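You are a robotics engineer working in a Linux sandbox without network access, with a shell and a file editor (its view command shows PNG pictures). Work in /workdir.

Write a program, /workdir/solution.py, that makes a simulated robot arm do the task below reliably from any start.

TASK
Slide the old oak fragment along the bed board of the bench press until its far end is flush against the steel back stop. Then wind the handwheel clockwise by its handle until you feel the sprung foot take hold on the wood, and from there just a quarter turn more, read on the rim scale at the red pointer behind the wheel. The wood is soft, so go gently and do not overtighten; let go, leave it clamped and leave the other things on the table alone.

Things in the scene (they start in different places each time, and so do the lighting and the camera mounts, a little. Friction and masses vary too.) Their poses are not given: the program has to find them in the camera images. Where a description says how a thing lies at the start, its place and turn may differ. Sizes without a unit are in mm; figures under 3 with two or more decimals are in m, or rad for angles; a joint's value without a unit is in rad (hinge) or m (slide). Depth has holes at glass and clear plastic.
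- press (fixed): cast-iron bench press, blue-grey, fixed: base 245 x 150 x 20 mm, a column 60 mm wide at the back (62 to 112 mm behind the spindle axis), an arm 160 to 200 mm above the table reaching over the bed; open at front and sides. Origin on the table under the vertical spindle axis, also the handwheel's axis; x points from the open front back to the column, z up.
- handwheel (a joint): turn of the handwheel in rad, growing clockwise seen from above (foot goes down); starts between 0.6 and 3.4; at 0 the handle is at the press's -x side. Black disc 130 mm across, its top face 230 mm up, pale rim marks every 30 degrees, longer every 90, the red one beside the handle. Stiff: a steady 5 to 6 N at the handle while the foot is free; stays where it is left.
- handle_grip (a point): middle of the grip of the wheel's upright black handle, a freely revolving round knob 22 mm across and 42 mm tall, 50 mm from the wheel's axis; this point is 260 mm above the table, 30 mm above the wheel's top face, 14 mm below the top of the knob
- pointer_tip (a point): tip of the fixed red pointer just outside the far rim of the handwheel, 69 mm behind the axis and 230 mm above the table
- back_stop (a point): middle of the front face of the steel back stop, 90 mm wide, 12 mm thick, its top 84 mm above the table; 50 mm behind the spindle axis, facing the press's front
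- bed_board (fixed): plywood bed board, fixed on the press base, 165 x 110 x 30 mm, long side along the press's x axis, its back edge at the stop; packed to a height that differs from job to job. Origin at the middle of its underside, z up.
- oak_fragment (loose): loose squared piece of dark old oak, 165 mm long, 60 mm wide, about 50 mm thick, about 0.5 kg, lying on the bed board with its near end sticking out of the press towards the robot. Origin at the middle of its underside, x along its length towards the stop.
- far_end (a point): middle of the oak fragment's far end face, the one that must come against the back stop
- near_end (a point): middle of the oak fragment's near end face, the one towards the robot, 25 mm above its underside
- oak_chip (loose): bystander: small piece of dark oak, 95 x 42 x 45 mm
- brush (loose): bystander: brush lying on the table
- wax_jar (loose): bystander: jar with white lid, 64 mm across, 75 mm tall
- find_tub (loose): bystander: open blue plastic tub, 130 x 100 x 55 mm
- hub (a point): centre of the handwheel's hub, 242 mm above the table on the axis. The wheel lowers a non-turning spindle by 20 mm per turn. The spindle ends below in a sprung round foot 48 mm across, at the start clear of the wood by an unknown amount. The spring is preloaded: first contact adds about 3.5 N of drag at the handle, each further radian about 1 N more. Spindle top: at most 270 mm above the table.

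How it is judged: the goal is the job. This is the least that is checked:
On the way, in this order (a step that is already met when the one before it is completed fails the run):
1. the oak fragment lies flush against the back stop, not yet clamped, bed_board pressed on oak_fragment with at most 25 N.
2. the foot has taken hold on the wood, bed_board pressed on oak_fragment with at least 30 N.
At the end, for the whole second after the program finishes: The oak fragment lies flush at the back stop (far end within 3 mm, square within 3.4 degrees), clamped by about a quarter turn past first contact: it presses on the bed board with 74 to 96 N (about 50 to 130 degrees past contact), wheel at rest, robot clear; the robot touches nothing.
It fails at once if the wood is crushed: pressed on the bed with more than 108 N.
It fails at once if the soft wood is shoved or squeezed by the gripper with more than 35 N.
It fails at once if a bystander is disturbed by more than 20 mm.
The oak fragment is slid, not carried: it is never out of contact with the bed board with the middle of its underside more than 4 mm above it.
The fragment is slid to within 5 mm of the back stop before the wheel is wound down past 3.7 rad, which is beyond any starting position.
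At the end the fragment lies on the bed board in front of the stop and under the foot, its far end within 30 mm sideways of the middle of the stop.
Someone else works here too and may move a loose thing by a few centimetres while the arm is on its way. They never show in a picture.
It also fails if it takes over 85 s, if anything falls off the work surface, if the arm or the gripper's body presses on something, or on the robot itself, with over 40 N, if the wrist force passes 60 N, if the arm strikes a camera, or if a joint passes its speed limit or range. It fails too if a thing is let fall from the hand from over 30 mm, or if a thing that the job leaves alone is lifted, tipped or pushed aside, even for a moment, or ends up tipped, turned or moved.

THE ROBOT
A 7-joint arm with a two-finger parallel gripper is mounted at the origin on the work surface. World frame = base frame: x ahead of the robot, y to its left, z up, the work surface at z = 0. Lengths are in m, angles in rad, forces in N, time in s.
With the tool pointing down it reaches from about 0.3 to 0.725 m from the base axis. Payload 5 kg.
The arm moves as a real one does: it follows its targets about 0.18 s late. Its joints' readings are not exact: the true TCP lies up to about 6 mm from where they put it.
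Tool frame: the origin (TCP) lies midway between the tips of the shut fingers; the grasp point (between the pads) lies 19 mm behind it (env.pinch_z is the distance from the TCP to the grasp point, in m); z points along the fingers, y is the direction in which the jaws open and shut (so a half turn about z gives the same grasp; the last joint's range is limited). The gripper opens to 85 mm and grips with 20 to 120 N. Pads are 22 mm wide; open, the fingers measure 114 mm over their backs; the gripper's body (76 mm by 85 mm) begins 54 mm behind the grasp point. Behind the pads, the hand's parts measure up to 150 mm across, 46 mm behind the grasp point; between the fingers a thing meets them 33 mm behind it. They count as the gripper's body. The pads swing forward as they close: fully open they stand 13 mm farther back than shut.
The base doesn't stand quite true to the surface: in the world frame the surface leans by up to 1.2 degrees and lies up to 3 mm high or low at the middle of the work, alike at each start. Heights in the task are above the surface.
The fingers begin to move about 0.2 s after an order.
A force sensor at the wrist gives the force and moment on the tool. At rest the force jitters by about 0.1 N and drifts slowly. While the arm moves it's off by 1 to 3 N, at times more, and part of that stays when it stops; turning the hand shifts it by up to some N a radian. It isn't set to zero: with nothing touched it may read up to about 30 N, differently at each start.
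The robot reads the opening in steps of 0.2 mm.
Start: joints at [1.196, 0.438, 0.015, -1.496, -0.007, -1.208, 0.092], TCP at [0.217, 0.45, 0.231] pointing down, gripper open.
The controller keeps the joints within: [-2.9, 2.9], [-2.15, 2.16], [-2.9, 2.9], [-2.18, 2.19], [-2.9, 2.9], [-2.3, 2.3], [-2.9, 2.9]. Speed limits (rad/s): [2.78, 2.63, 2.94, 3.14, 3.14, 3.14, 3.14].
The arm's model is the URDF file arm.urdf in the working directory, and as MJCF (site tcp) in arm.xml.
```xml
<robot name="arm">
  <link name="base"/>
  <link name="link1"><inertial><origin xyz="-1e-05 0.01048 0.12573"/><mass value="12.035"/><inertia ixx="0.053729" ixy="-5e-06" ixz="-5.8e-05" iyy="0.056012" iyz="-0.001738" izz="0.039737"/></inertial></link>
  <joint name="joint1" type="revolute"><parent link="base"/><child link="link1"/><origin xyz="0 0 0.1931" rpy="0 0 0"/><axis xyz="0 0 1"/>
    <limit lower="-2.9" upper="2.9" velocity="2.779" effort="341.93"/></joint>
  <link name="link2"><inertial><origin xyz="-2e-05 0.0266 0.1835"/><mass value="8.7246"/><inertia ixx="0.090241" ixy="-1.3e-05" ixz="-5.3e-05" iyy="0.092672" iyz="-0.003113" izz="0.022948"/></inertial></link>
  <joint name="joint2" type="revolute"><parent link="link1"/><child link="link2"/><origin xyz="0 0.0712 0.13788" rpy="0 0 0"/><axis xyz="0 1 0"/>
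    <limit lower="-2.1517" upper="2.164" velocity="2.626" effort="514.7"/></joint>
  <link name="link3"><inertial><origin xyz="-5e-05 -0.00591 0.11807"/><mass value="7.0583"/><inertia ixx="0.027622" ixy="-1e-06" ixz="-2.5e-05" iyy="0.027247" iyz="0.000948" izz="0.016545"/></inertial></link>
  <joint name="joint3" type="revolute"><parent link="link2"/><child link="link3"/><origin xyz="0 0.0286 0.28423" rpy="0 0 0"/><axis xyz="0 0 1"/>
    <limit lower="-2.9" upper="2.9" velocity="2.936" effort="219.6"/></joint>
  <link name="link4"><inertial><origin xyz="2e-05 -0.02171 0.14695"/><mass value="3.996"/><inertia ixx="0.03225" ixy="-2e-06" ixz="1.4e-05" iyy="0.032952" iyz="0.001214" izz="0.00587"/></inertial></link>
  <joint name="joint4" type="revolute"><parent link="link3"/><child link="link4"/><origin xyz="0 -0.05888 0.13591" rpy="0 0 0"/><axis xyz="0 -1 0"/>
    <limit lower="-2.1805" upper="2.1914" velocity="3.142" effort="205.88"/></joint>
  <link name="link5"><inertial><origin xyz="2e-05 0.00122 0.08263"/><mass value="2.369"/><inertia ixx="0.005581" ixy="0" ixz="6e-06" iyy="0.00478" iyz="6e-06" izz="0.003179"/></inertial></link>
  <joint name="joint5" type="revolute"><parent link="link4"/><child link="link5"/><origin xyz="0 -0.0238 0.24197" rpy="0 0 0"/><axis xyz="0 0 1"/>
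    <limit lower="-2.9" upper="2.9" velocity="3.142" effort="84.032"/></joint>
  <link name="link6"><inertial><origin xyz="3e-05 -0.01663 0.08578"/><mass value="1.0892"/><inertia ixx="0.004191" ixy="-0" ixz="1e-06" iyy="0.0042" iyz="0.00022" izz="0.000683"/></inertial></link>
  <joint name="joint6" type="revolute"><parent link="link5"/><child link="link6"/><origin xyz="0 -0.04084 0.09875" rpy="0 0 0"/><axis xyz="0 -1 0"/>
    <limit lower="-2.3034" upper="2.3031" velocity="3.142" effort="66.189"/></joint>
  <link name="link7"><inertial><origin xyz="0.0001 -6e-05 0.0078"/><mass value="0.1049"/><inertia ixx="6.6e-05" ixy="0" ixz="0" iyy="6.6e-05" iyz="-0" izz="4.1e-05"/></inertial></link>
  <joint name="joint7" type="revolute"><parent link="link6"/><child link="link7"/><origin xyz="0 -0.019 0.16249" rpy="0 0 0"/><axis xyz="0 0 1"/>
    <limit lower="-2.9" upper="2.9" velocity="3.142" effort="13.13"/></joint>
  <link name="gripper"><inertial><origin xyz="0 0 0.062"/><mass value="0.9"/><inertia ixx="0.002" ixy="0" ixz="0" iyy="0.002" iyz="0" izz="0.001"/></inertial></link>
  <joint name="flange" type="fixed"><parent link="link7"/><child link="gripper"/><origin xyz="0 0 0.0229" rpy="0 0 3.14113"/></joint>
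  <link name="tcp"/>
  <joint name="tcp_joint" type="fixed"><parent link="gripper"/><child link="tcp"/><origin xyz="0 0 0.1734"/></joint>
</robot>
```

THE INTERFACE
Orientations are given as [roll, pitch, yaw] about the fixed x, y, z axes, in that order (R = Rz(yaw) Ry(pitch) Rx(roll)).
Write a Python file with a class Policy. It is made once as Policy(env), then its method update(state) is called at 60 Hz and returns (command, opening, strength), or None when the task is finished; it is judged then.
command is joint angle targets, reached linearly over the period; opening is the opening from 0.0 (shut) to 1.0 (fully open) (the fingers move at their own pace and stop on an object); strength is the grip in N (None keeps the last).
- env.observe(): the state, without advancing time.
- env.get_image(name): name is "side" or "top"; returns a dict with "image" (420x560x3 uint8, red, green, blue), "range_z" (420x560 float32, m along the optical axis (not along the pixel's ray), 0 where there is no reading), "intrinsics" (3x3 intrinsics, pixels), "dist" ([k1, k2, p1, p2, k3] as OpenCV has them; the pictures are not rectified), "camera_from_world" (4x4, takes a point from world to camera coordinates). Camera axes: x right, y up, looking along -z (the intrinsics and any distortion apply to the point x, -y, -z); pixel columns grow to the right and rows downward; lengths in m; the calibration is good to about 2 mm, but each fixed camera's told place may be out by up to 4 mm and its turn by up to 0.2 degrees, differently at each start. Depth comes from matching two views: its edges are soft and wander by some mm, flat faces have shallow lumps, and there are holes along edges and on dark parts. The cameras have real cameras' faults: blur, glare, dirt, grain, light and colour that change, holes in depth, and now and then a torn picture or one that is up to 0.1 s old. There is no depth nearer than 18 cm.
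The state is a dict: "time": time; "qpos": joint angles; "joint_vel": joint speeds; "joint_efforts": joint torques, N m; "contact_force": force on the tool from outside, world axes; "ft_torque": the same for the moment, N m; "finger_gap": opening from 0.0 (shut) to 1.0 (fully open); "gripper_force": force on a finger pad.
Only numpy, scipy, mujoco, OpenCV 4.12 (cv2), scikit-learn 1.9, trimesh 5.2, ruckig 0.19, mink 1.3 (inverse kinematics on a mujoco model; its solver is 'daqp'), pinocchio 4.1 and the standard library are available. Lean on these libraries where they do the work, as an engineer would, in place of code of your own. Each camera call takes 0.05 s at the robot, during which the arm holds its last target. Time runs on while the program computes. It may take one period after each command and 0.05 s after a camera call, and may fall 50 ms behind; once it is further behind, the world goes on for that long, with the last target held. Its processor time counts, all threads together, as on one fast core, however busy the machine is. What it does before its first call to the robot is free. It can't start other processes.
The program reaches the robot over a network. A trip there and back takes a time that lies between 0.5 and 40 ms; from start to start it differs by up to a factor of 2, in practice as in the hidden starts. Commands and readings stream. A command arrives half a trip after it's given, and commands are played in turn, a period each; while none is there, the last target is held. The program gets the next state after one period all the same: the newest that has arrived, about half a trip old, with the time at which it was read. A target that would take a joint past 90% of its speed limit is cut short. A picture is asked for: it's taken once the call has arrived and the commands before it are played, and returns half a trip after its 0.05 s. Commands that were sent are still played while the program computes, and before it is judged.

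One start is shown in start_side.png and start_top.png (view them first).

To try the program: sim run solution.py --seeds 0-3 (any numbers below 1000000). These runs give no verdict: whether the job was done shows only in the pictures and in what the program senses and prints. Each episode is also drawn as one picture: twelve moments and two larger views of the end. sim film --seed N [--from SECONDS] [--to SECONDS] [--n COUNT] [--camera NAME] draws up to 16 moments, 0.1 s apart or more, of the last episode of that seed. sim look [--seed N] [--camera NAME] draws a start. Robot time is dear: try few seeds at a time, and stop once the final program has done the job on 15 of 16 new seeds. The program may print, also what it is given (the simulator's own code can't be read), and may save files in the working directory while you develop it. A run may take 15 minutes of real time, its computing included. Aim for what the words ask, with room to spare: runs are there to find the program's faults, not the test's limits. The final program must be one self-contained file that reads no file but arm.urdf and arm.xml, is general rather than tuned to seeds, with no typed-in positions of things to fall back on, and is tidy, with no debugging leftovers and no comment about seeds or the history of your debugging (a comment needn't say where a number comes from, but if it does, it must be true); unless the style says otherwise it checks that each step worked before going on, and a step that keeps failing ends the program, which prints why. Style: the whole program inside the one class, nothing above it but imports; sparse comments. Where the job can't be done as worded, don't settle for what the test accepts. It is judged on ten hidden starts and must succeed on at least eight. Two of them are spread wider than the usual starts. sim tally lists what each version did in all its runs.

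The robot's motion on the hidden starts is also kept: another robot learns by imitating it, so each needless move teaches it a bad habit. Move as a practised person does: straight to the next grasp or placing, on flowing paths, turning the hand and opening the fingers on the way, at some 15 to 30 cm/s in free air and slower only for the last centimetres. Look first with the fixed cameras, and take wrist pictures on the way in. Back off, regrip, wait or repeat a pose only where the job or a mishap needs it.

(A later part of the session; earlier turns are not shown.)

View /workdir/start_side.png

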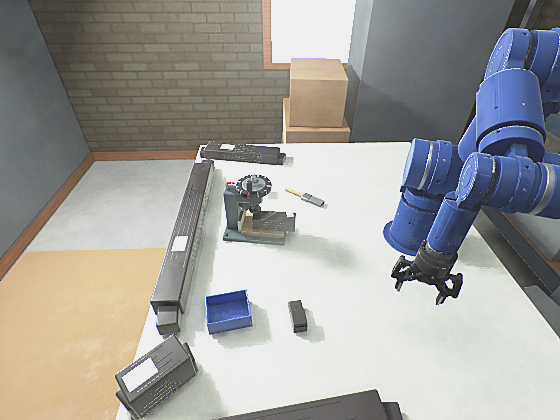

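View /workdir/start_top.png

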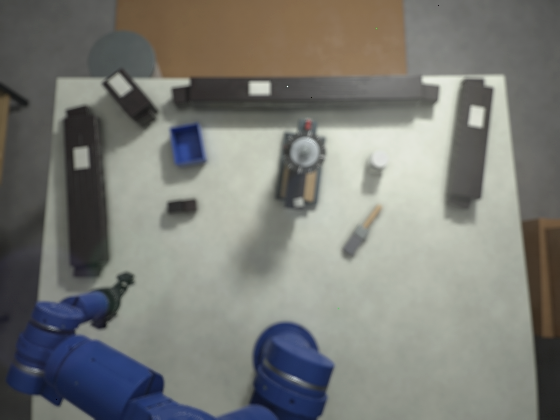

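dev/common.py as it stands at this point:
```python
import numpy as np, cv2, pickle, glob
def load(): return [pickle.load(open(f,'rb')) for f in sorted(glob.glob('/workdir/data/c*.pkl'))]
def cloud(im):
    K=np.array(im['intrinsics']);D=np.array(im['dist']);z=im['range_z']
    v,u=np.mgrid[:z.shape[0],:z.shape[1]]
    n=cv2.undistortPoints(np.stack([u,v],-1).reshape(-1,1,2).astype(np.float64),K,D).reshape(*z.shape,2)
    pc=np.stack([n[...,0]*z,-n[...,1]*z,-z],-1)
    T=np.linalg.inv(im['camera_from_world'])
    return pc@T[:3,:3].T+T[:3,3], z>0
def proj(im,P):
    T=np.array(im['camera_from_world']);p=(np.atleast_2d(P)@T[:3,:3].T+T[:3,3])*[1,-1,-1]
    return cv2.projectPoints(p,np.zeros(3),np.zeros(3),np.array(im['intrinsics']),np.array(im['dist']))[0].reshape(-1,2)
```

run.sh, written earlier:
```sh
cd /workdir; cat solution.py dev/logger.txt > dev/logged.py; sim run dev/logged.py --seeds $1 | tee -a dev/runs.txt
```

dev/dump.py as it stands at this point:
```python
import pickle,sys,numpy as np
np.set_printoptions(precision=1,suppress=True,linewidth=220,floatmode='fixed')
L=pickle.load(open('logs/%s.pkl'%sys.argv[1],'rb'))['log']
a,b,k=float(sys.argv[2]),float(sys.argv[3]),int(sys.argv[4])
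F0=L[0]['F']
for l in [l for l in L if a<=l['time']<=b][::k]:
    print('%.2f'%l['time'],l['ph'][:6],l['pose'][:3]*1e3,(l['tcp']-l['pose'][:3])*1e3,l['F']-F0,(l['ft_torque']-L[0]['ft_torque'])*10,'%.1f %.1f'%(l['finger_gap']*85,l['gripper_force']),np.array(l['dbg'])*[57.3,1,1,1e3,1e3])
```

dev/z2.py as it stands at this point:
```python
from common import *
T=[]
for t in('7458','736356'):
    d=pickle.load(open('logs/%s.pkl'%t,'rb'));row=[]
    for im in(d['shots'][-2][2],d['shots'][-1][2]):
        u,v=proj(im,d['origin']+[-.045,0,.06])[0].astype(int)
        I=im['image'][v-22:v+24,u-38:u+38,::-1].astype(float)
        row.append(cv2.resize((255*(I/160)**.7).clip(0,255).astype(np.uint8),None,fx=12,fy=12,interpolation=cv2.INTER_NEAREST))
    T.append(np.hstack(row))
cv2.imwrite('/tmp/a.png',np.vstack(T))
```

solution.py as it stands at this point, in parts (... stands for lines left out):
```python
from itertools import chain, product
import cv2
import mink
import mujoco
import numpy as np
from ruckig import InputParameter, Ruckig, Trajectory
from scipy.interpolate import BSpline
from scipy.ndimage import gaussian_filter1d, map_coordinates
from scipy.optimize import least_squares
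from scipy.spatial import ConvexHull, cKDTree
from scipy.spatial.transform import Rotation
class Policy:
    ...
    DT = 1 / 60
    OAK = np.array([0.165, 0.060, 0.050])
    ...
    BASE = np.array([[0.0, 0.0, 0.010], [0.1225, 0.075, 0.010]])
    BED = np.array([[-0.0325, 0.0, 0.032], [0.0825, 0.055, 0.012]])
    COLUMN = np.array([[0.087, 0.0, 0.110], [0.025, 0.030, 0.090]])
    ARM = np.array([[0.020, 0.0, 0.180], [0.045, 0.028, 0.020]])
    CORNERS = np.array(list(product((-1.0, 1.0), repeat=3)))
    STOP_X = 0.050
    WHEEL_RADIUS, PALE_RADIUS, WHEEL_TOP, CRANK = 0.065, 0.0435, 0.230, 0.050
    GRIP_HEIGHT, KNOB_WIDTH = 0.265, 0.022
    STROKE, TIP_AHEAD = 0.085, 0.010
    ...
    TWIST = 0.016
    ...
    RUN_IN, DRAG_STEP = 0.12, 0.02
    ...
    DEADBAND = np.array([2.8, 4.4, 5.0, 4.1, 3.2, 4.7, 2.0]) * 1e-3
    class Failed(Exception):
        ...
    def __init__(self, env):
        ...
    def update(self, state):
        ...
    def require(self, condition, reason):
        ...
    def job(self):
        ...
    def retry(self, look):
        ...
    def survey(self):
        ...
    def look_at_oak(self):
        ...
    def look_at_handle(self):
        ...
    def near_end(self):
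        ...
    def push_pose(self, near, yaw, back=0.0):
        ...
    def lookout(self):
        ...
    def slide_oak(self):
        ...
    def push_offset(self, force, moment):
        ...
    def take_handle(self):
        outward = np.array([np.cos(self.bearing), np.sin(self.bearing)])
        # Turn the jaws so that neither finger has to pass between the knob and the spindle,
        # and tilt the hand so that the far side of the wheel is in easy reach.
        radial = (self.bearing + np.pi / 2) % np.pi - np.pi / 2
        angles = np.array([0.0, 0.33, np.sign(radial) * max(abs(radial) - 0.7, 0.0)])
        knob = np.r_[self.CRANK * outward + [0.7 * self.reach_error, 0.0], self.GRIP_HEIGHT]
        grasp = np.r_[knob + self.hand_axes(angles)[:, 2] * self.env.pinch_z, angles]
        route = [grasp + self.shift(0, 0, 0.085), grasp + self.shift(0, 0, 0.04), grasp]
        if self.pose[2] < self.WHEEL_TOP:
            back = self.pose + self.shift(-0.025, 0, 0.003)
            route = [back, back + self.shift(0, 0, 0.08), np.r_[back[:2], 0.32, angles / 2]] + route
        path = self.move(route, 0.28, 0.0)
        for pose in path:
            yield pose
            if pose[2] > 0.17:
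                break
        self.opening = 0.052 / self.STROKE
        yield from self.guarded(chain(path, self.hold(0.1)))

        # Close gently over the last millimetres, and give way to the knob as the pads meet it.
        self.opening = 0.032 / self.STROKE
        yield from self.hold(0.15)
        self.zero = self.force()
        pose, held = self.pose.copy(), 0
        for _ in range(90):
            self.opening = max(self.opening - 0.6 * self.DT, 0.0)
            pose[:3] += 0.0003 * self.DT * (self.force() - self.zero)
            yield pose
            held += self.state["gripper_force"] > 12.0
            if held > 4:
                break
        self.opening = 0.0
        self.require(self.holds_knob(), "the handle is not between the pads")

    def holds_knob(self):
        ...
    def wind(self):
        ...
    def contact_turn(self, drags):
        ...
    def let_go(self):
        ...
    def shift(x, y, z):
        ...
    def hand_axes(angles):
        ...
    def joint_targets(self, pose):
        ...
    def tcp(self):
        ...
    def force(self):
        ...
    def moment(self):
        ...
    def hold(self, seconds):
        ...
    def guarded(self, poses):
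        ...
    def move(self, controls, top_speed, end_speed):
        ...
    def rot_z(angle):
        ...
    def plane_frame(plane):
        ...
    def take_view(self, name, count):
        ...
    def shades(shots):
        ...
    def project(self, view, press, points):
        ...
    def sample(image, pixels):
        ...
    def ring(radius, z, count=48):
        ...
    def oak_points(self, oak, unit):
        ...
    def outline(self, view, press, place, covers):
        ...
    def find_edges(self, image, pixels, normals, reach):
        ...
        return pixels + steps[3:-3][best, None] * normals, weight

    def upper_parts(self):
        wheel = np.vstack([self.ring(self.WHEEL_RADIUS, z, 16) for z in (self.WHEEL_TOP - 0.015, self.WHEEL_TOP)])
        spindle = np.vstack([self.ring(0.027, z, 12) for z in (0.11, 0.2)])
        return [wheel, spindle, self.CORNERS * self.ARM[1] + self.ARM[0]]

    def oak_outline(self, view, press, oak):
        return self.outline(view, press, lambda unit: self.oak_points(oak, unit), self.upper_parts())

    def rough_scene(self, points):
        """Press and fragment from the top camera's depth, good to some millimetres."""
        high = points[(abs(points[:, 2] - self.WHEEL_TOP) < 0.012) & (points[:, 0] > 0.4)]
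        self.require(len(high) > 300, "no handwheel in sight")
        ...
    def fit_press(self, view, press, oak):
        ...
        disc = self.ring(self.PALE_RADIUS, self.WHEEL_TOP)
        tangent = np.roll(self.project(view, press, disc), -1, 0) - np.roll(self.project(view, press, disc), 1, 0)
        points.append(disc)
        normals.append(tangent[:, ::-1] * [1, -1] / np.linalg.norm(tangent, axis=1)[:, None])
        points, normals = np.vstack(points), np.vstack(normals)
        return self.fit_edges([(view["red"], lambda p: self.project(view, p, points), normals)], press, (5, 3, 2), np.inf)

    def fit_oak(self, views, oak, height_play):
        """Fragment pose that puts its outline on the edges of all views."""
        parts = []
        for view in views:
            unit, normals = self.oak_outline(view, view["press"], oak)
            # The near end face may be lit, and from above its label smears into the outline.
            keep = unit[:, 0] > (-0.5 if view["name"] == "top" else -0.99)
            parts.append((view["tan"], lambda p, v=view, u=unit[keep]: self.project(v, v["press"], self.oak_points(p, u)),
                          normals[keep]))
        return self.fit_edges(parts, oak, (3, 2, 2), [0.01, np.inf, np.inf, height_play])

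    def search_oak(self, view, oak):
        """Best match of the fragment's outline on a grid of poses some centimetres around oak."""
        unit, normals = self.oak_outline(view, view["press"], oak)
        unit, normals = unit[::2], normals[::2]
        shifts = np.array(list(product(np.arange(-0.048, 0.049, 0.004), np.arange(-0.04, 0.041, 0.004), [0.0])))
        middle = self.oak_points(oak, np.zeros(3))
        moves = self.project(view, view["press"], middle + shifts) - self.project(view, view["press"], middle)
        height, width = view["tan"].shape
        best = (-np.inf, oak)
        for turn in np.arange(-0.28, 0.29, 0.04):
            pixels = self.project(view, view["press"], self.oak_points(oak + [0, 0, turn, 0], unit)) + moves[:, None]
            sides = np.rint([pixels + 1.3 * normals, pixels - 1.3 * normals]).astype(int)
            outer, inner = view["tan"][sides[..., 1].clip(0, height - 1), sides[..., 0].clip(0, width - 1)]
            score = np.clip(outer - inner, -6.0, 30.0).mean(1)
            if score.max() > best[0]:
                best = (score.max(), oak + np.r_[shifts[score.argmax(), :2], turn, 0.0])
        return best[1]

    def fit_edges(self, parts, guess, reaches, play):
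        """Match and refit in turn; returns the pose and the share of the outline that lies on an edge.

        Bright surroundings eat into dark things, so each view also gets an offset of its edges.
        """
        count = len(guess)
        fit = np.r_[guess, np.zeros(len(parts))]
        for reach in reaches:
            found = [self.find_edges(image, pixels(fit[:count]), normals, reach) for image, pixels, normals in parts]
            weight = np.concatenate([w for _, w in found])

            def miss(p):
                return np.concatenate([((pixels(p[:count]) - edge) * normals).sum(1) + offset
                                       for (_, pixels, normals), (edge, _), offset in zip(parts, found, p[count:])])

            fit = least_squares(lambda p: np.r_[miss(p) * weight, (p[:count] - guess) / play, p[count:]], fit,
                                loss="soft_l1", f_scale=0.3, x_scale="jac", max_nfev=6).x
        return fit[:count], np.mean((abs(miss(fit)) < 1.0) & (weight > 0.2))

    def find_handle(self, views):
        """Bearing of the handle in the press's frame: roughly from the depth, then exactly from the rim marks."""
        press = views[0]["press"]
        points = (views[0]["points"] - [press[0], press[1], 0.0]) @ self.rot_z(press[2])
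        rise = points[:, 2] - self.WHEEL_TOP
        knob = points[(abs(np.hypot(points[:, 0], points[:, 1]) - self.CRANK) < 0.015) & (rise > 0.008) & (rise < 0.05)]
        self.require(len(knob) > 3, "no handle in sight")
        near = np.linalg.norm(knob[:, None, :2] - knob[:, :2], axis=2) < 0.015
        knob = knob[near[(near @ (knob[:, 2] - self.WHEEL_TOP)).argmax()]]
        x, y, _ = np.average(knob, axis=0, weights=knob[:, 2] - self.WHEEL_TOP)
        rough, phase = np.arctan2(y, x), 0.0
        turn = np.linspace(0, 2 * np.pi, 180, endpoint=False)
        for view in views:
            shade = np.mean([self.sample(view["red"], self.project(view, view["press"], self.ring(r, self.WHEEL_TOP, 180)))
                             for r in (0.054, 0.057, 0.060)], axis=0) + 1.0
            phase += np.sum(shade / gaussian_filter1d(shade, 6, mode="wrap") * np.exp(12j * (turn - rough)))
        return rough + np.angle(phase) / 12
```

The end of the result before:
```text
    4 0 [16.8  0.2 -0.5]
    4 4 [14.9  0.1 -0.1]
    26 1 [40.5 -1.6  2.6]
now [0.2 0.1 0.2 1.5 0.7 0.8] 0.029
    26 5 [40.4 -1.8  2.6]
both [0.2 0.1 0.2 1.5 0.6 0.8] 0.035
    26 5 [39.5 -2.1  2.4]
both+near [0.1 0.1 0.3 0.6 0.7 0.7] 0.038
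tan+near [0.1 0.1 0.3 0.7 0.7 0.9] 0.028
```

```bash
cd /workdir; python - <<'E'
s=open('solution.py').read()
a=s.index('    def fit_oak');b=s.index('    def fit_edges')
s=s[:a]+'''    def fit_oak(self, views, oak, height_play):
        """Fragment pose that puts its outline on the edges of all views."""
        parts = []
        for view in views:
            unit, normals = self.oak_outline(view, oak)
            if view["name"] == "top":
                # In this blurred view the label at the near end smears into the outline.
                unit, normals = unit[unit[:, 0] > -0.5], normals[unit[:, 0] > -0.5]

            def pixels(pose, view=view, unit=unit):
                return self.project(view, view["press"], self.oak_points(pose, unit))

            parts.append((view["tan"], pixels, normals))
        return self.fit_edges(parts, oak, (3, 2, 2), [0.01, np.inf, np.inf, height_play])

    def search_oak(self, view, oak):
        """Best match of the fragment's outline on a grid of poses some centimetres around oak."""
        unit, normals = (a[::2] for a in self.oak_outline(view, oak))
        grid = np.arange(-0.048, 0.049, 0.004)
        room = self.STOP_X - self.OAK[0] / 2 - oak[0] + 0.004
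        shifts = np.array(list(product(grid[grid < room], grid, [0.0])))
        middle = self.oak_points(oak, np.zeros(3))
        moves = self.project(view, view["press"], middle + shifts) - self.project(view, view["press"], middle)
        shade = np.dstack([view["tan"], 70 * np.log(view["red"] + 15)])
        height, width, _ = shade.shape
        best = (-np.inf, oak)
        for turn in np.arange(-0.28, 0.29, 0.04):
            pixels = self.project(view, view["press"], self.oak_points(oak + [0, 0, turn, 0], unit)) + moves[:, None]
            sides = np.rint([pixels + 1.3 * normals, pixels - 1.3 * normals]).astype(int)
            outer, inner = shade[sides[..., 1].clip(0, height - 1), sides[..., 0].clip(0, width - 1)]
            score = np.clip(outer - inner, -6.0, 30.0).mean((1, 2))
            if score.max() > best[0]:
                best = (score.max(), oak + np.r_[shifts[score.argmax(), :2], turn, 0.0])
        return best[1]

'''+s[b:]
s=s.replace('''    def oak_outline(self, view, press, oak):
        return self.outline(view, press,''','''    def oak_outline(self, view, oak):
        return self.outline(view, view["press"],''')
open('solution.py','w').write(s)
l=open('dev/logger.txt').read()
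l=l.replace("""-> yaw %.1f y %.1f'%(""","""nudge %.1f y %.1f'%(""").replace("s.oak[2]*57.3,s.oak[1]*1e3)","s.sl['nudge']*1e3,(s.sl['near'][1]+s.sl['side'])*1e3)")
l=l.replace("            except Exception as e: print(repr(e))","""            except Exception as e: print(repr(e))
            s.side.update(s.shades([e[1] for e in end[:3]]));o=np.array([-.0325,s.sl['near'][1]+s.sl['side'],0,s.oak[3]])
            o,q=s.fit_oak([s.side],s.search_oak(s.side,o),.0002);print('end picture: x %.1f y %.1f yaw %.1f'%tuple((o[:3]+[.0325,0,0])*[1e3,1e3,57.3]))""")
open('dev/logger.txt','w').write(l)
E
OMP_NUM_THREADS=1 python dev/v6.py
# fault injection: false looks stand in for an oak moved at the last moment, and a wrong handle bearing
cat > dev/inject.txt <<'E'

_L=Policy
class Policy(_L):
    n=0;m=0
    def look_at_oak(s):
        _L.look_at_oak(s);s.n+=1
        s.case={'0.617':0,'0.593':1,'0.641':2,'0.601':3}.get('%.3f'%s.origin[0],3)
        if s.n==1:
            print('case',s.case)
            s.oak=s.oak+[[0,.008,.10,0],[0,.028,0,0],[.022,0,0,0],[0,0,0,0]][s.case]
            if s.case==3: s.bearing-=.52
E
cat solution.py dev/logger.txt dev/inject.txt > dev/injected.py; sim run dev/injected.py --seeds 10-13 | grep -v drawn
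```

```text
now [0.1 0.1 0.2 0.5 0.6 0.7] 0.036
seed 10: ran (18.26 s, 0.06 s of it while the program computed)
  peaks (forces smoothed over 0.04 s; joint_speed as a share of its limit): {'wrist_N': 20.32, 'joint_speed': 0.26}
  printed:
    case 0
    tag 173224 [ 0.617 -0.053 -0.004]
    push gap 32.2 touched 2.8 reach 7.1 yaw0 4.2 nudge -2.9 y 14.4 moved [ 0.4 -0.3]
    wind start 2.21 contact 5.65 free 7.0 after 11.1 last 11.9 past 86 deg; jaw err -0.2
    end picture: x -11.3 y 15.0 yaw 0.4
seed 11: ran (27.57 s, 0.11 s of it while the program computed)
  peaks (forces smoothed over 0.04 s; joint_speed as a share of its limit): {'wrist_N': 22.99, 'joint_speed': 0.25}
  printed:
    case 1
    Trying again: the oak does not square up against the back stop
    tag 927480 [ 0.593 -0.084 -0.006]
    push gap 0.6 touched 5.1 reach 6.5 yaw0 6.1 nudge 8.0 y 4.7 moved [ 21.6 -20.2]
    wind start 2.45 contact 7.01 free 6.7 after 11.2 last 12.5 past 90 deg; jaw err 3.8
    end picture: x -11.2 y 1.0 yaw -0.8
seed 12: ran (18.36 s, 0.07 s of it while the program computed)
  peaks (forces smoothed over 0.04 s; joint_speed as a share of its limit): {'wrist_N': 18.78, 'joint_speed': 0.24}
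  printed:
    case 2
    tag 406941 [ 0.641  0.063 -0.004]
    push gap 2.2 touched -17.4 reach 5.0 yaw0 -0.5 nudge 0.0 y 7.2 moved [21.9  0.9]
    wind start 0.91 contact 5.67 free 7.0 after 11.1 last 12.3 past 86 deg; jaw err 3.5
    end picture: x 2.9 y 6.8 yaw -0.5
seed 13: stopped at 8.55 s: the force at the wrist passed 60 N (8.55 s, 0.07 s of it while the program computed)
  peaks (forces smoothed over 0.04 s; joint_speed as a share of its limit): {'wrist_N': 70.14, 'joint_speed': 0.31}
  printed:
    case 3
    Letting go: the hand met something on its way
4 run
```

```bash
cd /workdir; python - <<'E'
s=open('solution.py').read()
a=s.index('        route = [grasp + self.shift(0, 0, 0.085)');b=s.index('        # Close gently')
s=s[:a]+'''        route = [grasp + self.shift(0, 0, 0.08), grasp + self.shift(0, 0, 0.04)]
        if self.pose[2] < self.WHEEL_TOP:
            back = self.pose + self.shift(-0.025, 0, 0.003)
            route = [back, back + self.shift(0, 0, 0.08), np.r_[back[:2], 0.32, angles / 2]] + route
        path = self.move(route, 0.28, 0.07)
        for pose in path:
            yield pose
            if pose[2] > 0.17:
                break
        self.opening = 0.052 / self.STROKE
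        yield from self.guarded(chain(path, self.move([grasp], 0.07, 0.0), self.hold(0.05)))

'''+s[b:]
s=s.replace('''        return rough + np.angle(phase) / 12''','''        self.require(abs(np.angle(phase)) < 2.3, "the handle's place does not agree with the rim marks")
        return rough + np.angle(phase) / 12''')
open('solution.py','w').write(s)
E
cat > dev/ends.py <<'E'
from common import *
import sys
sys.path.insert(0,'/workdir')
from solution import Policy
class Env:
    pinch_z=.0187
    def __init__(s,d): s.q=[x[2] for x in d['shots']];s.d=d
    def observe(s): return s.d['log'][0]
    def get_image(s,n): return s.q.pop(0)
T=[]
for tag in sys.argv[1:]:
    d=pickle.load(open('logs/%s.pkl'%tag,'rb'));p=Policy(Env(d));p.survey();v=p.side
    g=np.stack(np.broadcast_arrays(np.linspace(.09,-.15,480)[None],np.linspace(-.135,.09,300)[:,None],p.oak[3]),-1)
    px=p.project(v,v['press'],g).astype(np.float32);im=np.mean([e[1]['image'] for e in d['end'][:3]],0)[...,::-1]
    I=cv2.remap((255*(im/255)**.7).astype(np.uint8).copy(),px[...,0],px[...,1],cv2.INTER_CUBIC)
    I[::20,::5]=(0,255,0);I[190::4,80]=I[190::4,410]=(0,0,255);cv2.putText(I,tag,(3,15),0,.6,(0,0,255));T.append(I)
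T+=[T[0]*0]*(-len(T)%4)
cv2.imwrite('/tmp/a.png',np.vstack([np.hstack(T[i:i+4]) for i in range(0,len(T),4)]))
E
python dev/ends.py 173224 927480 406941
cat > dev/inject.txt <<'E'

_L=Policy
class Policy(_L):
    GRIP_HEIGHT=.305
    def look_at_handle(s):
        b=s.bearing;s.GRIP_HEIGHT=.265;_L.look_at_handle(s);print('bearing again',s.bearing-b)
E
cat solution.py dev/logger.txt dev/inject.txt > dev/injected.py; sim run dev/injected.py --seeds 13 | grep -v drawn
```

View /tmp/a.png

```text
seed 13: ran (24.22 s, 0.07 s of it while the program computed)
  peaks (forces smoothed over 0.04 s; joint_speed as a share of its limit): {'wrist_N': 19.86, 'joint_speed': 0.25}
  printed:
    Letting go: the handle is not between the pads
    bearing again 0.0026195609684522836
    tag 7458 [ 0.601 -0.036 -0.001]
    push gap 24.3 touched 5.0 reach 6.0 yaw0 2.2 nudge 3.5 y 13.5 moved [0.  0.5]
    wind start 0.83 contact 5.81 free 7.0 after 10.8 last 11.8 past 87 deg; jaw err 1.7
    end picture: x -1.6 y 15.4 yaw 7.0
1 run
```

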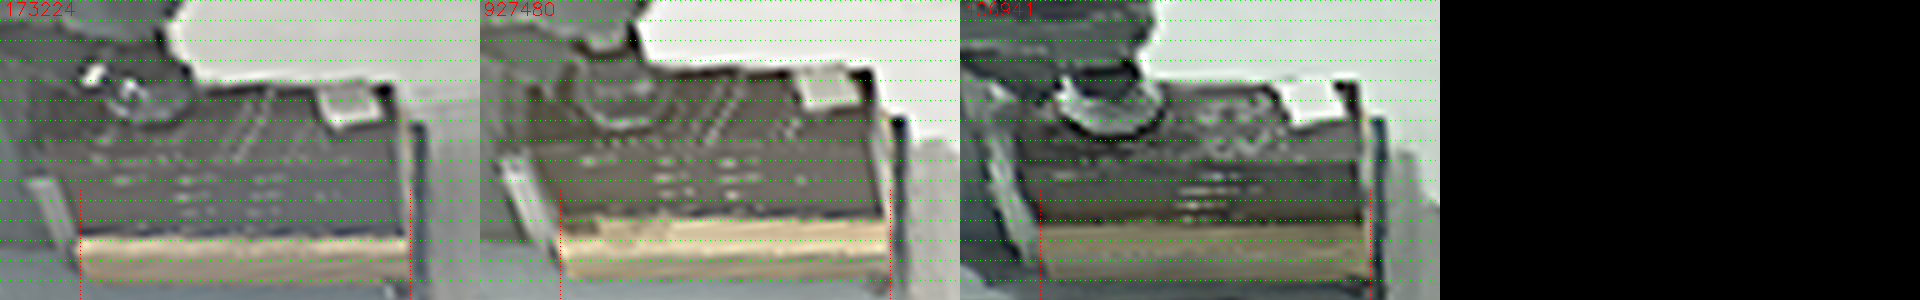

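```bash
cd /workdir; sed -n 1,345p solution.py; awk 'length>120{print FILENAME": "FNR}' solution.py
```

```bash
cd /workdir; sh dev/run.sh 2000-2007 | grep -v -e drawn -e printed
```

```text
from itertools import chain, product

import cv2
import mink
import mujoco
import numpy as np
from ruckig import InputParameter, Ruckig, Trajectory
from scipy.interpolate import BSpline
from scipy.ndimage import gaussian_filter1d, map_coordinates
from scipy.optimize import least_squares
from scipy.spatial import ConvexHull, cKDTree
from scipy.spatial.transform import Rotation


class Policy:
    """Slides the oak to the press's back stop, then winds the foot a quarter turn past first contact.

    Hand poses are (x, y, z, roll, tilt, yaw) in the press's frame: zero angles point the fingers
    down with the jaws across the press, and tilt swings the fingertips forward.
    """

    DT = 1 / 60
    OAK = np.array([0.165, 0.060, 0.050])
    # Parts of the press as (middle, half size).
    BASE = np.array([[0.0, 0.0, 0.010], [0.1225, 0.075, 0.010]])
    BED = np.array([[-0.0325, 0.0, 0.032], [0.0825, 0.055, 0.012]])
    COLUMN = np.array([[0.087, 0.0, 0.110], [0.025, 0.030, 0.090]])
    ARM = np.array([[0.020, 0.0, 0.180], [0.045, 0.028, 0.020]])
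    CORNERS = np.array(list(product((-1.0, 1.0), repeat=3)))
    STOP_X = 0.050
    WHEEL_RADIUS, PALE_RADIUS, WHEEL_TOP, CRANK = 0.065, 0.0435, 0.230, 0.050
    GRIP_HEIGHT, KNOB_WIDTH = 0.265, 0.022
    STROKE, TIP_AHEAD = 0.085, 0.010
    # The hand stands turned clockwise by this much from what the joints read.
    TWIST = 0.016
    # The drag is sampled every DRAG_STEP radians of wheel turn, once the wheel has run in.
    RUN_IN, DRAG_STEP = 0.12, 0.02
    # How far each joint's target must lead for the servo to overcome the joint's friction.
    DEADBAND = np.array([2.8, 4.4, 5.0, 4.1, 3.2, 4.7, 2.0]) * 1e-3

    class Failed(Exception):
        pass

    def __init__(self, env):
        self.env = env
        self.model = mujoco.MjModel.from_xml_path("arm.xml")
        self.ik, self.fk = mink.Configuration(self.model), mink.Configuration(self.model)
        self.tcp_task = mink.FrameTask("tcp", "site", position_cost=1.0, orientation_cost=0.3)
        self.elbow_task = mink.PostureTask(self.model, cost=[0, 0, 1.0, 0, 0, 0, 0])
        self.limits = [mink.ConfigurationLimit(self.model, min_distance_from_limits=0.02),
                       mink.VelocityLimit(self.model, {f"joint{i}": 1.7 for i in range(1, 8)})]
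        self.state = env.observe()
        self.ik.update(np.array(self.state["qpos"]))
        self.elbow_task.set_target(self.ik.q)
        self.lead, self.velocity = np.zeros(7), np.zeros(6)
        self.opening, self.strength = 1.0, 20.0
        self.steps = self.job()

    def update(self, state):
        self.state = state
        try:
            pose = next(self.steps)
        except StopIteration:
            return None
        except self.Failed as reason:
            print(f"Stopped: {reason}")
            return None
        self.velocity, self.pose = (pose - self.pose) / self.DT, pose.copy()
        return self.joint_targets(pose), self.opening, self.strength

    def require(self, condition, reason):
        if not condition:
            raise self.Failed(reason)

    # ---------------------------------------------------------------- the job

    def job(self):
        self.retry(self.survey)
        self.opening = 0.028 / self.STROKE
        yield from self.move([self.lookout() + self.shift(0, 0.12, 0.09), self.lookout()], 0.30, 0.08)
        for tries_left in (2, 1, 0):
            try:
                yield from self.slide_oak()
                break
            except self.Failed as reason:
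                self.require(tries_left, reason)
                print(f"Trying again: {reason}")
            clear = self.pose + self.shift(-0.03, 0, 0.01)
            yield from self.move([clear, np.r_[clear[:2], self.lookout()[2:]]], 0.15, 0.0)
            yield from self.hold(0.2)
        for tries_left in (2, 1, 0):
            try:
                yield from self.take_handle()
                break
            except self.Failed as reason:
                print(f"Letting go: {reason}")
                yield from self.let_go()
                self.require(tries_left, reason)
            self.retry(self.look_at_handle)
        try:
            yield from self.wind()
        except self.Failed:
            yield from self.let_go()
            raise
        yield from self.let_go()

    def retry(self, look):
        """A spoilt picture is worth taking again."""
        for tries_left in (2, 1, 0):
            try:
                return look()
            except self.Failed as reason:
                self.require(tries_left, reason)

    def survey(self):
        top, self.side = self.take_view("top", 3), self.take_view("side", 3)
        views = [top, self.side]
        press, oak = self.rough_scene(top["points"])
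        for view in views:
            view["press"], share = self.fit_press(view, press, oak)
            self.require(share > 0.4, f"the press does not match the {view['name']} picture")
        self.oak, share = self.fit_oak(views, self.search_oak(self.side, oak), 0.002)
        self.require(share > 0.4, "the oak does not match the pictures")
        self.bearing = self.find_handle(views)

        press = np.mean([view["press"] for view in views], axis=0)
        table = self.plane_frame(np.mean([view["plane"] for view in views], axis=0))
        self.axes = table[:3, :3] @ self.rot_z(press[2])
        self.origin = table[:3, :3] @ [press[0], press[1], 0.0] + table[:3, 3]
        hand = self.axes.T @ self.ik.data.site("tcp").xmat.reshape(3, 3) * [1, -1, -1]
        self.pose = np.r_[self.tcp(), Rotation.from_matrix(hand).as_euler("xyz") * [1, -1, 1]]

    def look_at_oak(self):
        self.side.update(self.shades([self.env.get_image("side")]))
        oak, share = self.fit_oak([self.side], self.search_oak(self.side, self.oak), 0.0002)
        self.require(share > 0.45, "the oak does not match the side picture")
        self.oak = oak

    def look_at_handle(self):
        self.side.update(self.take_view("side", 3))
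        self.bearing = self.find_handle([self.side])

    def near_end(self):
        return self.oak_points(self.oak, np.array([-1.0, 0.0, 0.0]))[:2]

    def push_pose(self, near, yaw, back=0.0):
        """Both fingertips square to an end face whose middle is at near, back metres short of it."""
        xy = near - (self.TIP_AHEAD + back) * np.array([np.cos(yaw), np.sin(yaw)])
        # Lean away from the wheel as far as the elbow's range allows.
        reach = np.linalg.norm((self.origin + self.axes[:, :2] @ xy)[:2])
        return np.r_[xy, self.oak[3] + 0.020, 0.0, np.clip((reach - 0.37) / 0.36, -0.15, 0.15), yaw + self.TWIST]

    def lookout(self):
        return self.push_pose(self.near_end(), self.oak[2], 0.04) + self.shift(0, 0.015, 0.05)

    def slide_oak(self):
        """Push the near end until the stop is felt, steering the fragment square on the way."""
        self.retry(self.look_at_oak)
        near, yaw = self.near_end(), self.oak[2]
        behind = self.push_pose(near, yaw, 0.04)
        route = [np.r_[behind[:2], self.pose[2:]]] if behind[0] < self.pose[0] - 0.012 else []
        yield from self.guarded(self.move(route + [behind, self.push_pose(near, yaw, 0.012)], 0.15, 0.03))

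        # Pushed at one end, the fragment turns about a point near its other end; it can also be
        # edged a little towards the middle of the stop.
        gap = self.STOP_X - self.OAK[0] - near[0]
        swing = np.sin(yaw) * (0.15 + gap / 2)
        aside = near[1] + swing
        swing -= np.sign(aside) * np.clip(abs(aside) - 0.01, 0.0, 0.15 * max(gap, 0.0))

        zero, zero_moment, touch_x = self.force(), self.moment(), self.push_pose(near, yaw)[0]
        travel, touched, swung, nudge, lift, seated = -0.012, None, 0.0, 0.0, 0.0, 0
        while seated < 4:
            force = self.force() - zero
            push = -force[0]
            self.require(np.linalg.norm(force) < 26.0, "the oak jams")
            self.require(travel < gap + 0.03, "the back stop was not felt")
            self.require(abs(nudge) < 0.02, "the oak does not square up against the back stop")
            if touched is None and (self.state["gripper_force"] > 0.5 or push > 4.0):
                touched, swing_from = self.tcp()[0] - touch_x, travel

            slow_from = gap + (-0.006 if touched is None else np.clip(touched, -0.006, 0.006) - 0.002)
            if push > 5.0:
                travel += self.DT * np.clip(0.0012 * (10.5 - push), -0.004, 0.007)
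            else:
                travel += self.DT * np.clip(4.0 * (slow_from - travel), 0.007, 0.03)
            if touched is not None:
                due = 1.0 if push > 7.0 else (travel - swing_from) / max(slow_from - swing_from, 0.003)
                swung = min(max(due, swung), swung + self.DT * 0.02 / max(abs(swing), 0.004), 1.0)
                lift += 0.0002 * self.DT * force[2]

            # The end face is square when both fingertips bear on it; if not, work it towards the loaded one.
            seated += 1
            if push < 7.0 or swung < 1.0:
                seated = 0
            elif abs(offset := self.push_offset(force, self.moment() - zero_moment)) > 0.009:
                nudge, seated = nudge + 0.008 * self.DT * np.sign(offset), 0

            turned = swung * swung * (3 - 2 * swung)
            side = min(travel, 0.0) * np.tan(yaw) + swing * turned + nudge
            yield self.push_pose(near + [travel, side], yaw * (1 - turned)) + self.shift(0, 0, lift)

        # The touch at the stop also tells how far the arm's readings differ from the cameras'.
        self.reach_error = self.tcp()[0] + self.TIP_AHEAD + self.OAK[0] - self.STOP_X
        self.require(self.reach_error > -0.008, "the oak stopped short of the back stop")
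        self.require(abs(self.pose[1]) < 0.033, "the oak lies beside the foot")

    def push_offset(self, force, moment):
        """How far to the left of the middle between the fingertips their push acts."""
        hand = self.hand_axes(self.pose[3:])
        force, moment = force @ hand, moment @ hand
        return (moment[2] - self.TIP_AHEAD * force[1]) / min(force[0], -1.0)

    def take_handle(self):
        outward = np.array([np.cos(self.bearing), np.sin(self.bearing)])
        # Turn the jaws so that neither finger has to pass between the knob and the spindle,
        # and tilt the hand so that the far side of the wheel is in easy reach.
        radial = (self.bearing + np.pi / 2) % np.pi - np.pi / 2
        angles = np.array([0.0, 0.33, np.sign(radial) * max(abs(radial) - 0.7, 0.0)])
        knob = np.r_[self.CRANK * outward + [0.7 * self.reach_error, 0.0], self.GRIP_HEIGHT]
        grasp = np.r_[knob + self.hand_axes(angles)[:, 2] * self.env.pinch_z, angles]
        route = [grasp + self.shift(0, 0, 0.08), grasp + self.shift(0, 0, 0.04)]
        if self.pose[2] < self.WHEEL_TOP:
            back = self.pose + self.shift(-0.025, 0, 0.003)
            route = [back, back + self.shift(0, 0, 0.08), np.r_[back[:2], 0.32, angles / 2]] + route
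        path = self.move(route, 0.28, 0.07)
        for pose in path:
            yield pose
            if pose[2] > 0.17:
                break
        self.opening = 0.052 / self.STROKE
        yield from self.guarded(chain(path, self.move([grasp], 0.07, 0.0), self.hold(0.05)))

        # Close gently over the last millimetres, and give way to the knob as the pads meet it.
        self.opening = 0.032 / self.STROKE
        yield from self.hold(0.15)
        self.zero = self.force()
        pose, held = self.pose.copy(), 0
        for _ in range(90):
            self.opening = max(self.opening - 0.6 * self.DT, 0.0)
            pose[:3] += 0.0003 * self.DT * (self.force() - self.zero)
            yield pose
            held += self.state["gripper_force"] > 12.0
            if held > 4:
                break
        self.opening = 0.0
        self.require(self.holds_knob(), "the handle is not between the pads")

    def holds_knob(self):
        return abs(self.state["finger_gap"] * self.STROKE - self.KNOB_WIDTH) < 0.004

    def wind(self):
        """Crank clockwise, yielding to all but the drag, until a quarter turn past the step in the drag."""
        pose, radius = self.pose.copy(), self.CRANK
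        centre = pose[:2] - radius * np.array([np.cos(self.bearing), np.sin(self.bearing)])
        ordered, turn, rate, goal, drags = 0.0, 0.0, 0.0, np.inf, []
        while ordered < goal:
            outward = self.tcp()[:2] - centre
            outward /= np.linalg.norm(outward)
            turn += (self.bearing - np.arctan2(outward[1], outward[0]) - turn + np.pi) % (2 * np.pi) - np.pi
            force = self.force() - self.zero
            self.require(np.linalg.norm(force) < 45.0, "the handle binds")
            self.require(self.holds_knob(), "the handle slipped from the pads")
            self.require(turn < 6 * np.pi, "the foot never took hold")
            while turn > self.RUN_IN + len(drags) * self.DRAG_STEP:
                drags.append(force[:2] @ [-outward[1], outward[0]])
            goal = self.contact_turn(drags) + np.pi / 2

            rate = min(rate + 2.0 * self.DT, 1.1, np.sqrt(4.0 * max(goal - ordered, 0.0)) + 0.02)
            ordered += rate * self.DT
            crank = np.array([np.cos(self.bearing - ordered), np.sin(self.bearing - ordered)])
            centre += 0.00025 * self.DT * (force[:2] @ outward) * crank
            radius += 0.00005 * self.DT * (force[:2] @ outward)
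            pose[:2] = centre + radius * crank
            pose[2] += 0.00015 * self.DT * force[2]
            yield pose
        yield from self.hold(0.15)

    def contact_turn(self, drags):
        """Turn at which the drag made its largest lasting step up; infinite while there is none."""
        window = round(0.6 / self.DRAG_STEP)
        if len(drags) < window:
            return np.inf
        padded = np.r_[np.full(window, np.median(drags[:8])), drags]
        rise = np.correlate(padded, np.repeat([-1.0, 1.0], window), "valid") / window
        return self.RUN_IN + rise.argmax() * self.DRAG_STEP if rise.max() > 2.4 else np.inf

    def let_go(self):
        self.opening = 0.038 / self.STROKE
        yield from self.hold(0.25)
        yield from self.move([self.pose + self.shift(0, 0, 0.06), self.pose + self.shift(-0.04, 0, 0.10)], 0.25, 0.0)
        yield from self.hold(0.15)

    # ---------------------------------------------------------------- motion

    @staticmethod
    def shift(x, y, z):
        return np.array([x, y, z, 0.0, 0.0, 0.0])

    @staticmethod
    def hand_axes(angles):
        return Rotation.from_euler("xyz", angles * [1, -1, 1]).as_matrix() * [1, -1, -1]

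    def joint_targets(self, pose):
        rotation = mink.SO3.from_matrix(self.axes @ self.hand_axes(pose[3:]))
        self.tcp_task.set_target(mink.SE3.from_rotation_and_translation(rotation, self.origin + self.axes @ pose[:3]))
        rates = mink.solve_ik(self.ik, [self.tcp_task, self.elbow_task], self.DT, "daqp", 1e-5, limits=self.limits)
        self.ik.integrate_inplace(rates, self.DT)
        # Jump the deadband when a joint reverses; otherwise it sticks and the hand leaves its path.
        self.lead = np.clip(self.lead + 25 * rates * self.DT, -self.DEADBAND, self.DEADBAND)
        return self.ik.q + self.lead

    def tcp(self):
        self.fk.update(np.array(self.state["qpos"]))
        return (self.fk.data.site("tcp").xpos - self.origin) @ self.axes

    def force(self):
        return np.array(self.state["contact_force"]) @ self.axes

    def moment(self):
        return np.array(self.state["ft_torque"]) @ self.axes

    def hold(self, seconds):
        for _ in range(round(seconds / self.DT)):
            yield self.pose

    def guarded(self, poses):
        """Pass on a free-air motion, and halt where the hand is if it meets something."""
        zero = self.force()
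        for pose in poses:
            if np.linalg.norm(self.force() - zero) > 10.0:
                self.pose, self.velocity = np.r_[self.tcp(), self.pose[3:]], np.zeros(6)
                raise self.Failed("the hand met something on its way")
            yield pose

    def move(self, controls, top_speed, end_speed):
        """Follow a B-spline that starts along the present motion and ends at the last control pose."""
        metric = np.array([1.0, 1.0, 1.0, 0.1, 0.1, 0.1])
        speed = np.linalg.norm(self.velocity * metric)
        lead = [self.pose + 0.2 * self.velocity] if speed > 0.02 else []
        controls = np.array([self.pose] + lead + controls)
        degree = min(3, len(controls) - 1)
        knots = np.r_[np.zeros(degree), np.linspace(0, 1, len(controls) - degree + 1), np.ones(degree)]
        curve, grid = BSpline(knots, controls, degree), np.linspace(0, 1, 400)
        arc = np.r_[0, np.cumsum(np.linalg.norm(np.diff(curve(grid), axis=0) * metric, axis=1))]
solution.py: 510
solution.py: 579
```

```text
seed 2000: ran (17.72 s, 0.12 s of it while the program computed)
  peaks (forces smoothed over 0.04 s; joint_speed as a share of its limit): {'wrist_N': 17.61, 'joint_speed': 0.31}
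    tag 171965 [ 0.617  0.034 -0.003]
    push gap 32.7 touched 4.0 reach 3.7 yaw0 0.0 nudge 0.0 y -10.0 moved [ 0.1 -0.2]
    wind start 1.28 contact 5.02 free 7.2 after 11.1 last 12.3 past 84 deg; jaw err 3.5
    end picture: x -1.1 y -11.4 yaw -0.0
seed 2001: ran (18.66 s, 0.08 s of it while the program computed)
  peaks (forces smoothed over 0.04 s; joint_speed as a share of its limit): {'wrist_N': 18.32, 'joint_speed': 0.29}
    tag 133034 [ 0.613 -0.04  -0.002]
    push gap 37.5 touched 6.5 reach 7.8 yaw0 -0.8 nudge 0.0 y -1.7 moved [-0.4 -0.3]
    wind start 0.87 contact 5.01 free 6.9 after 11.0 last 12.4 past 86 deg; jaw err -4.9
    end picture: x 1.7 y -2.2 yaw 0.4
seed 2002: ran (18.77 s, 0.07 s of it while the program computed)
  peaks (forces smoothed over 0.04 s; joint_speed as a share of its limit): {'wrist_N': 14.53, 'joint_speed': 0.29}
    tag 3327 [ 0.6    0.152 -0.   ]
    push gap 22.6 touched 2.5 reach 5.3 yaw0 -4.5 nudge 0.0 y -8.4 moved [0.2 0.1]
    wind start 0.90 contact 6.44 free 6.9 after 10.9 last 11.9 past 90 deg; jaw err 1.5
    end picture: x -7.3 y -5.9 yaw 0.5
seed 2003: ran (19.84 s, 0.08 s of it while the program computed)
  peaks (forces smoothed over 0.04 s; joint_speed as a share of its limit): {'wrist_N': 16.55, 'joint_speed': 0.28}
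    tag 952002 [ 0.595  0.066 -0.005]
    push gap 37.5 touched 6.5 reach 6.8 yaw0 -3.1 nudge -3.2 y -4.1 moved [-0.1 -0.8]
    wind start 1.58 contact 6.76 free 6.8 after 11.1 last 12.3 past 87 deg; jaw err -2.7
    end picture: x -0.7 y -0.3 yaw 0.3
seed 2004: ran (18.68 s, 0.08 s of it while the program computed)
  peaks (forces smoothed over 0.04 s; joint_speed as a share of its limit): {'wrist_N': 18.71, 'joint_speed': 0.29}
    tag 285260 [ 0.629  0.046 -0.006]
    push gap 40.4 touched 7.2 reach 6.0 yaw0 2.2 nudge 0.8 y 1.3 moved [0.1 0.6]
    wind start 1.65 contact 5.89 free 7.0 after 10.7 last 12.1 past 88 deg; jaw err 0.6
    end picture: x -0.5 y 1.5 yaw 0.1
seed 2005: ran (19.31 s, 0.08 s of it while the program computed)
  peaks (forces smoothed over 0.04 s; joint_speed as a share of its limit): {'wrist_N': 17.69, 'joint_speed': 0.29}
    tag 155066 [ 0.616 -0.052 -0.005]
    push gap 41.9 touched 6.2 reach 7.4 yaw0 -0.4 nudge 0.0 y -1.9 moved [ 0.9 -0.2]
    wind start 2.26 contact 6.06 free 6.9 after 10.9 last 11.7 past 87 deg; jaw err -0.1
    end picture: x 0.1 y -3.3 yaw -1.3
seed 2006: ran (18.72 s, 0.07 s of it while the program computed)
  peaks (forces smoothed over 0.04 s; joint_speed as a share of its limit): {'wrist_N': 30.23, 'joint_speed': 0.25}
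    tag 143509 [ 0.614  0.025 -0.002]
    push gap 23.4 touched 1.8 reach 3.1 yaw0 -6.3 nudge 3.6 y 1.9 moved [0.5 1.4]
    wind start 2.91 contact 7.03 free 6.7 after 11.3 last 12.1 past 90 deg; jaw err 5.6
    end picture: x -2.3 y -1.3 yaw -0.9
seed 2007: ran (17.57 s, 0.07 s of it while the program computed)
  peaks (forces smoothed over 0.04 s; joint_speed as a share of its limit): {'wrist_N': 20.56, 'joint_speed': 0.27}
    tag 468914 [ 0.647 -0.053 -0.002]
    push gap 28.0 touched 5.2 reach 6.2 yaw0 -3.4 nudge -4.1 y -14.1 moved [ 0.2 -0. ]
    wind start 3.19 contact 5.61 free 7.1 after 11.3 last 12.1 past 86 deg; jaw err -1.5
    end picture: x 1.3 y -11.1 yaw 0.0
8 run
```

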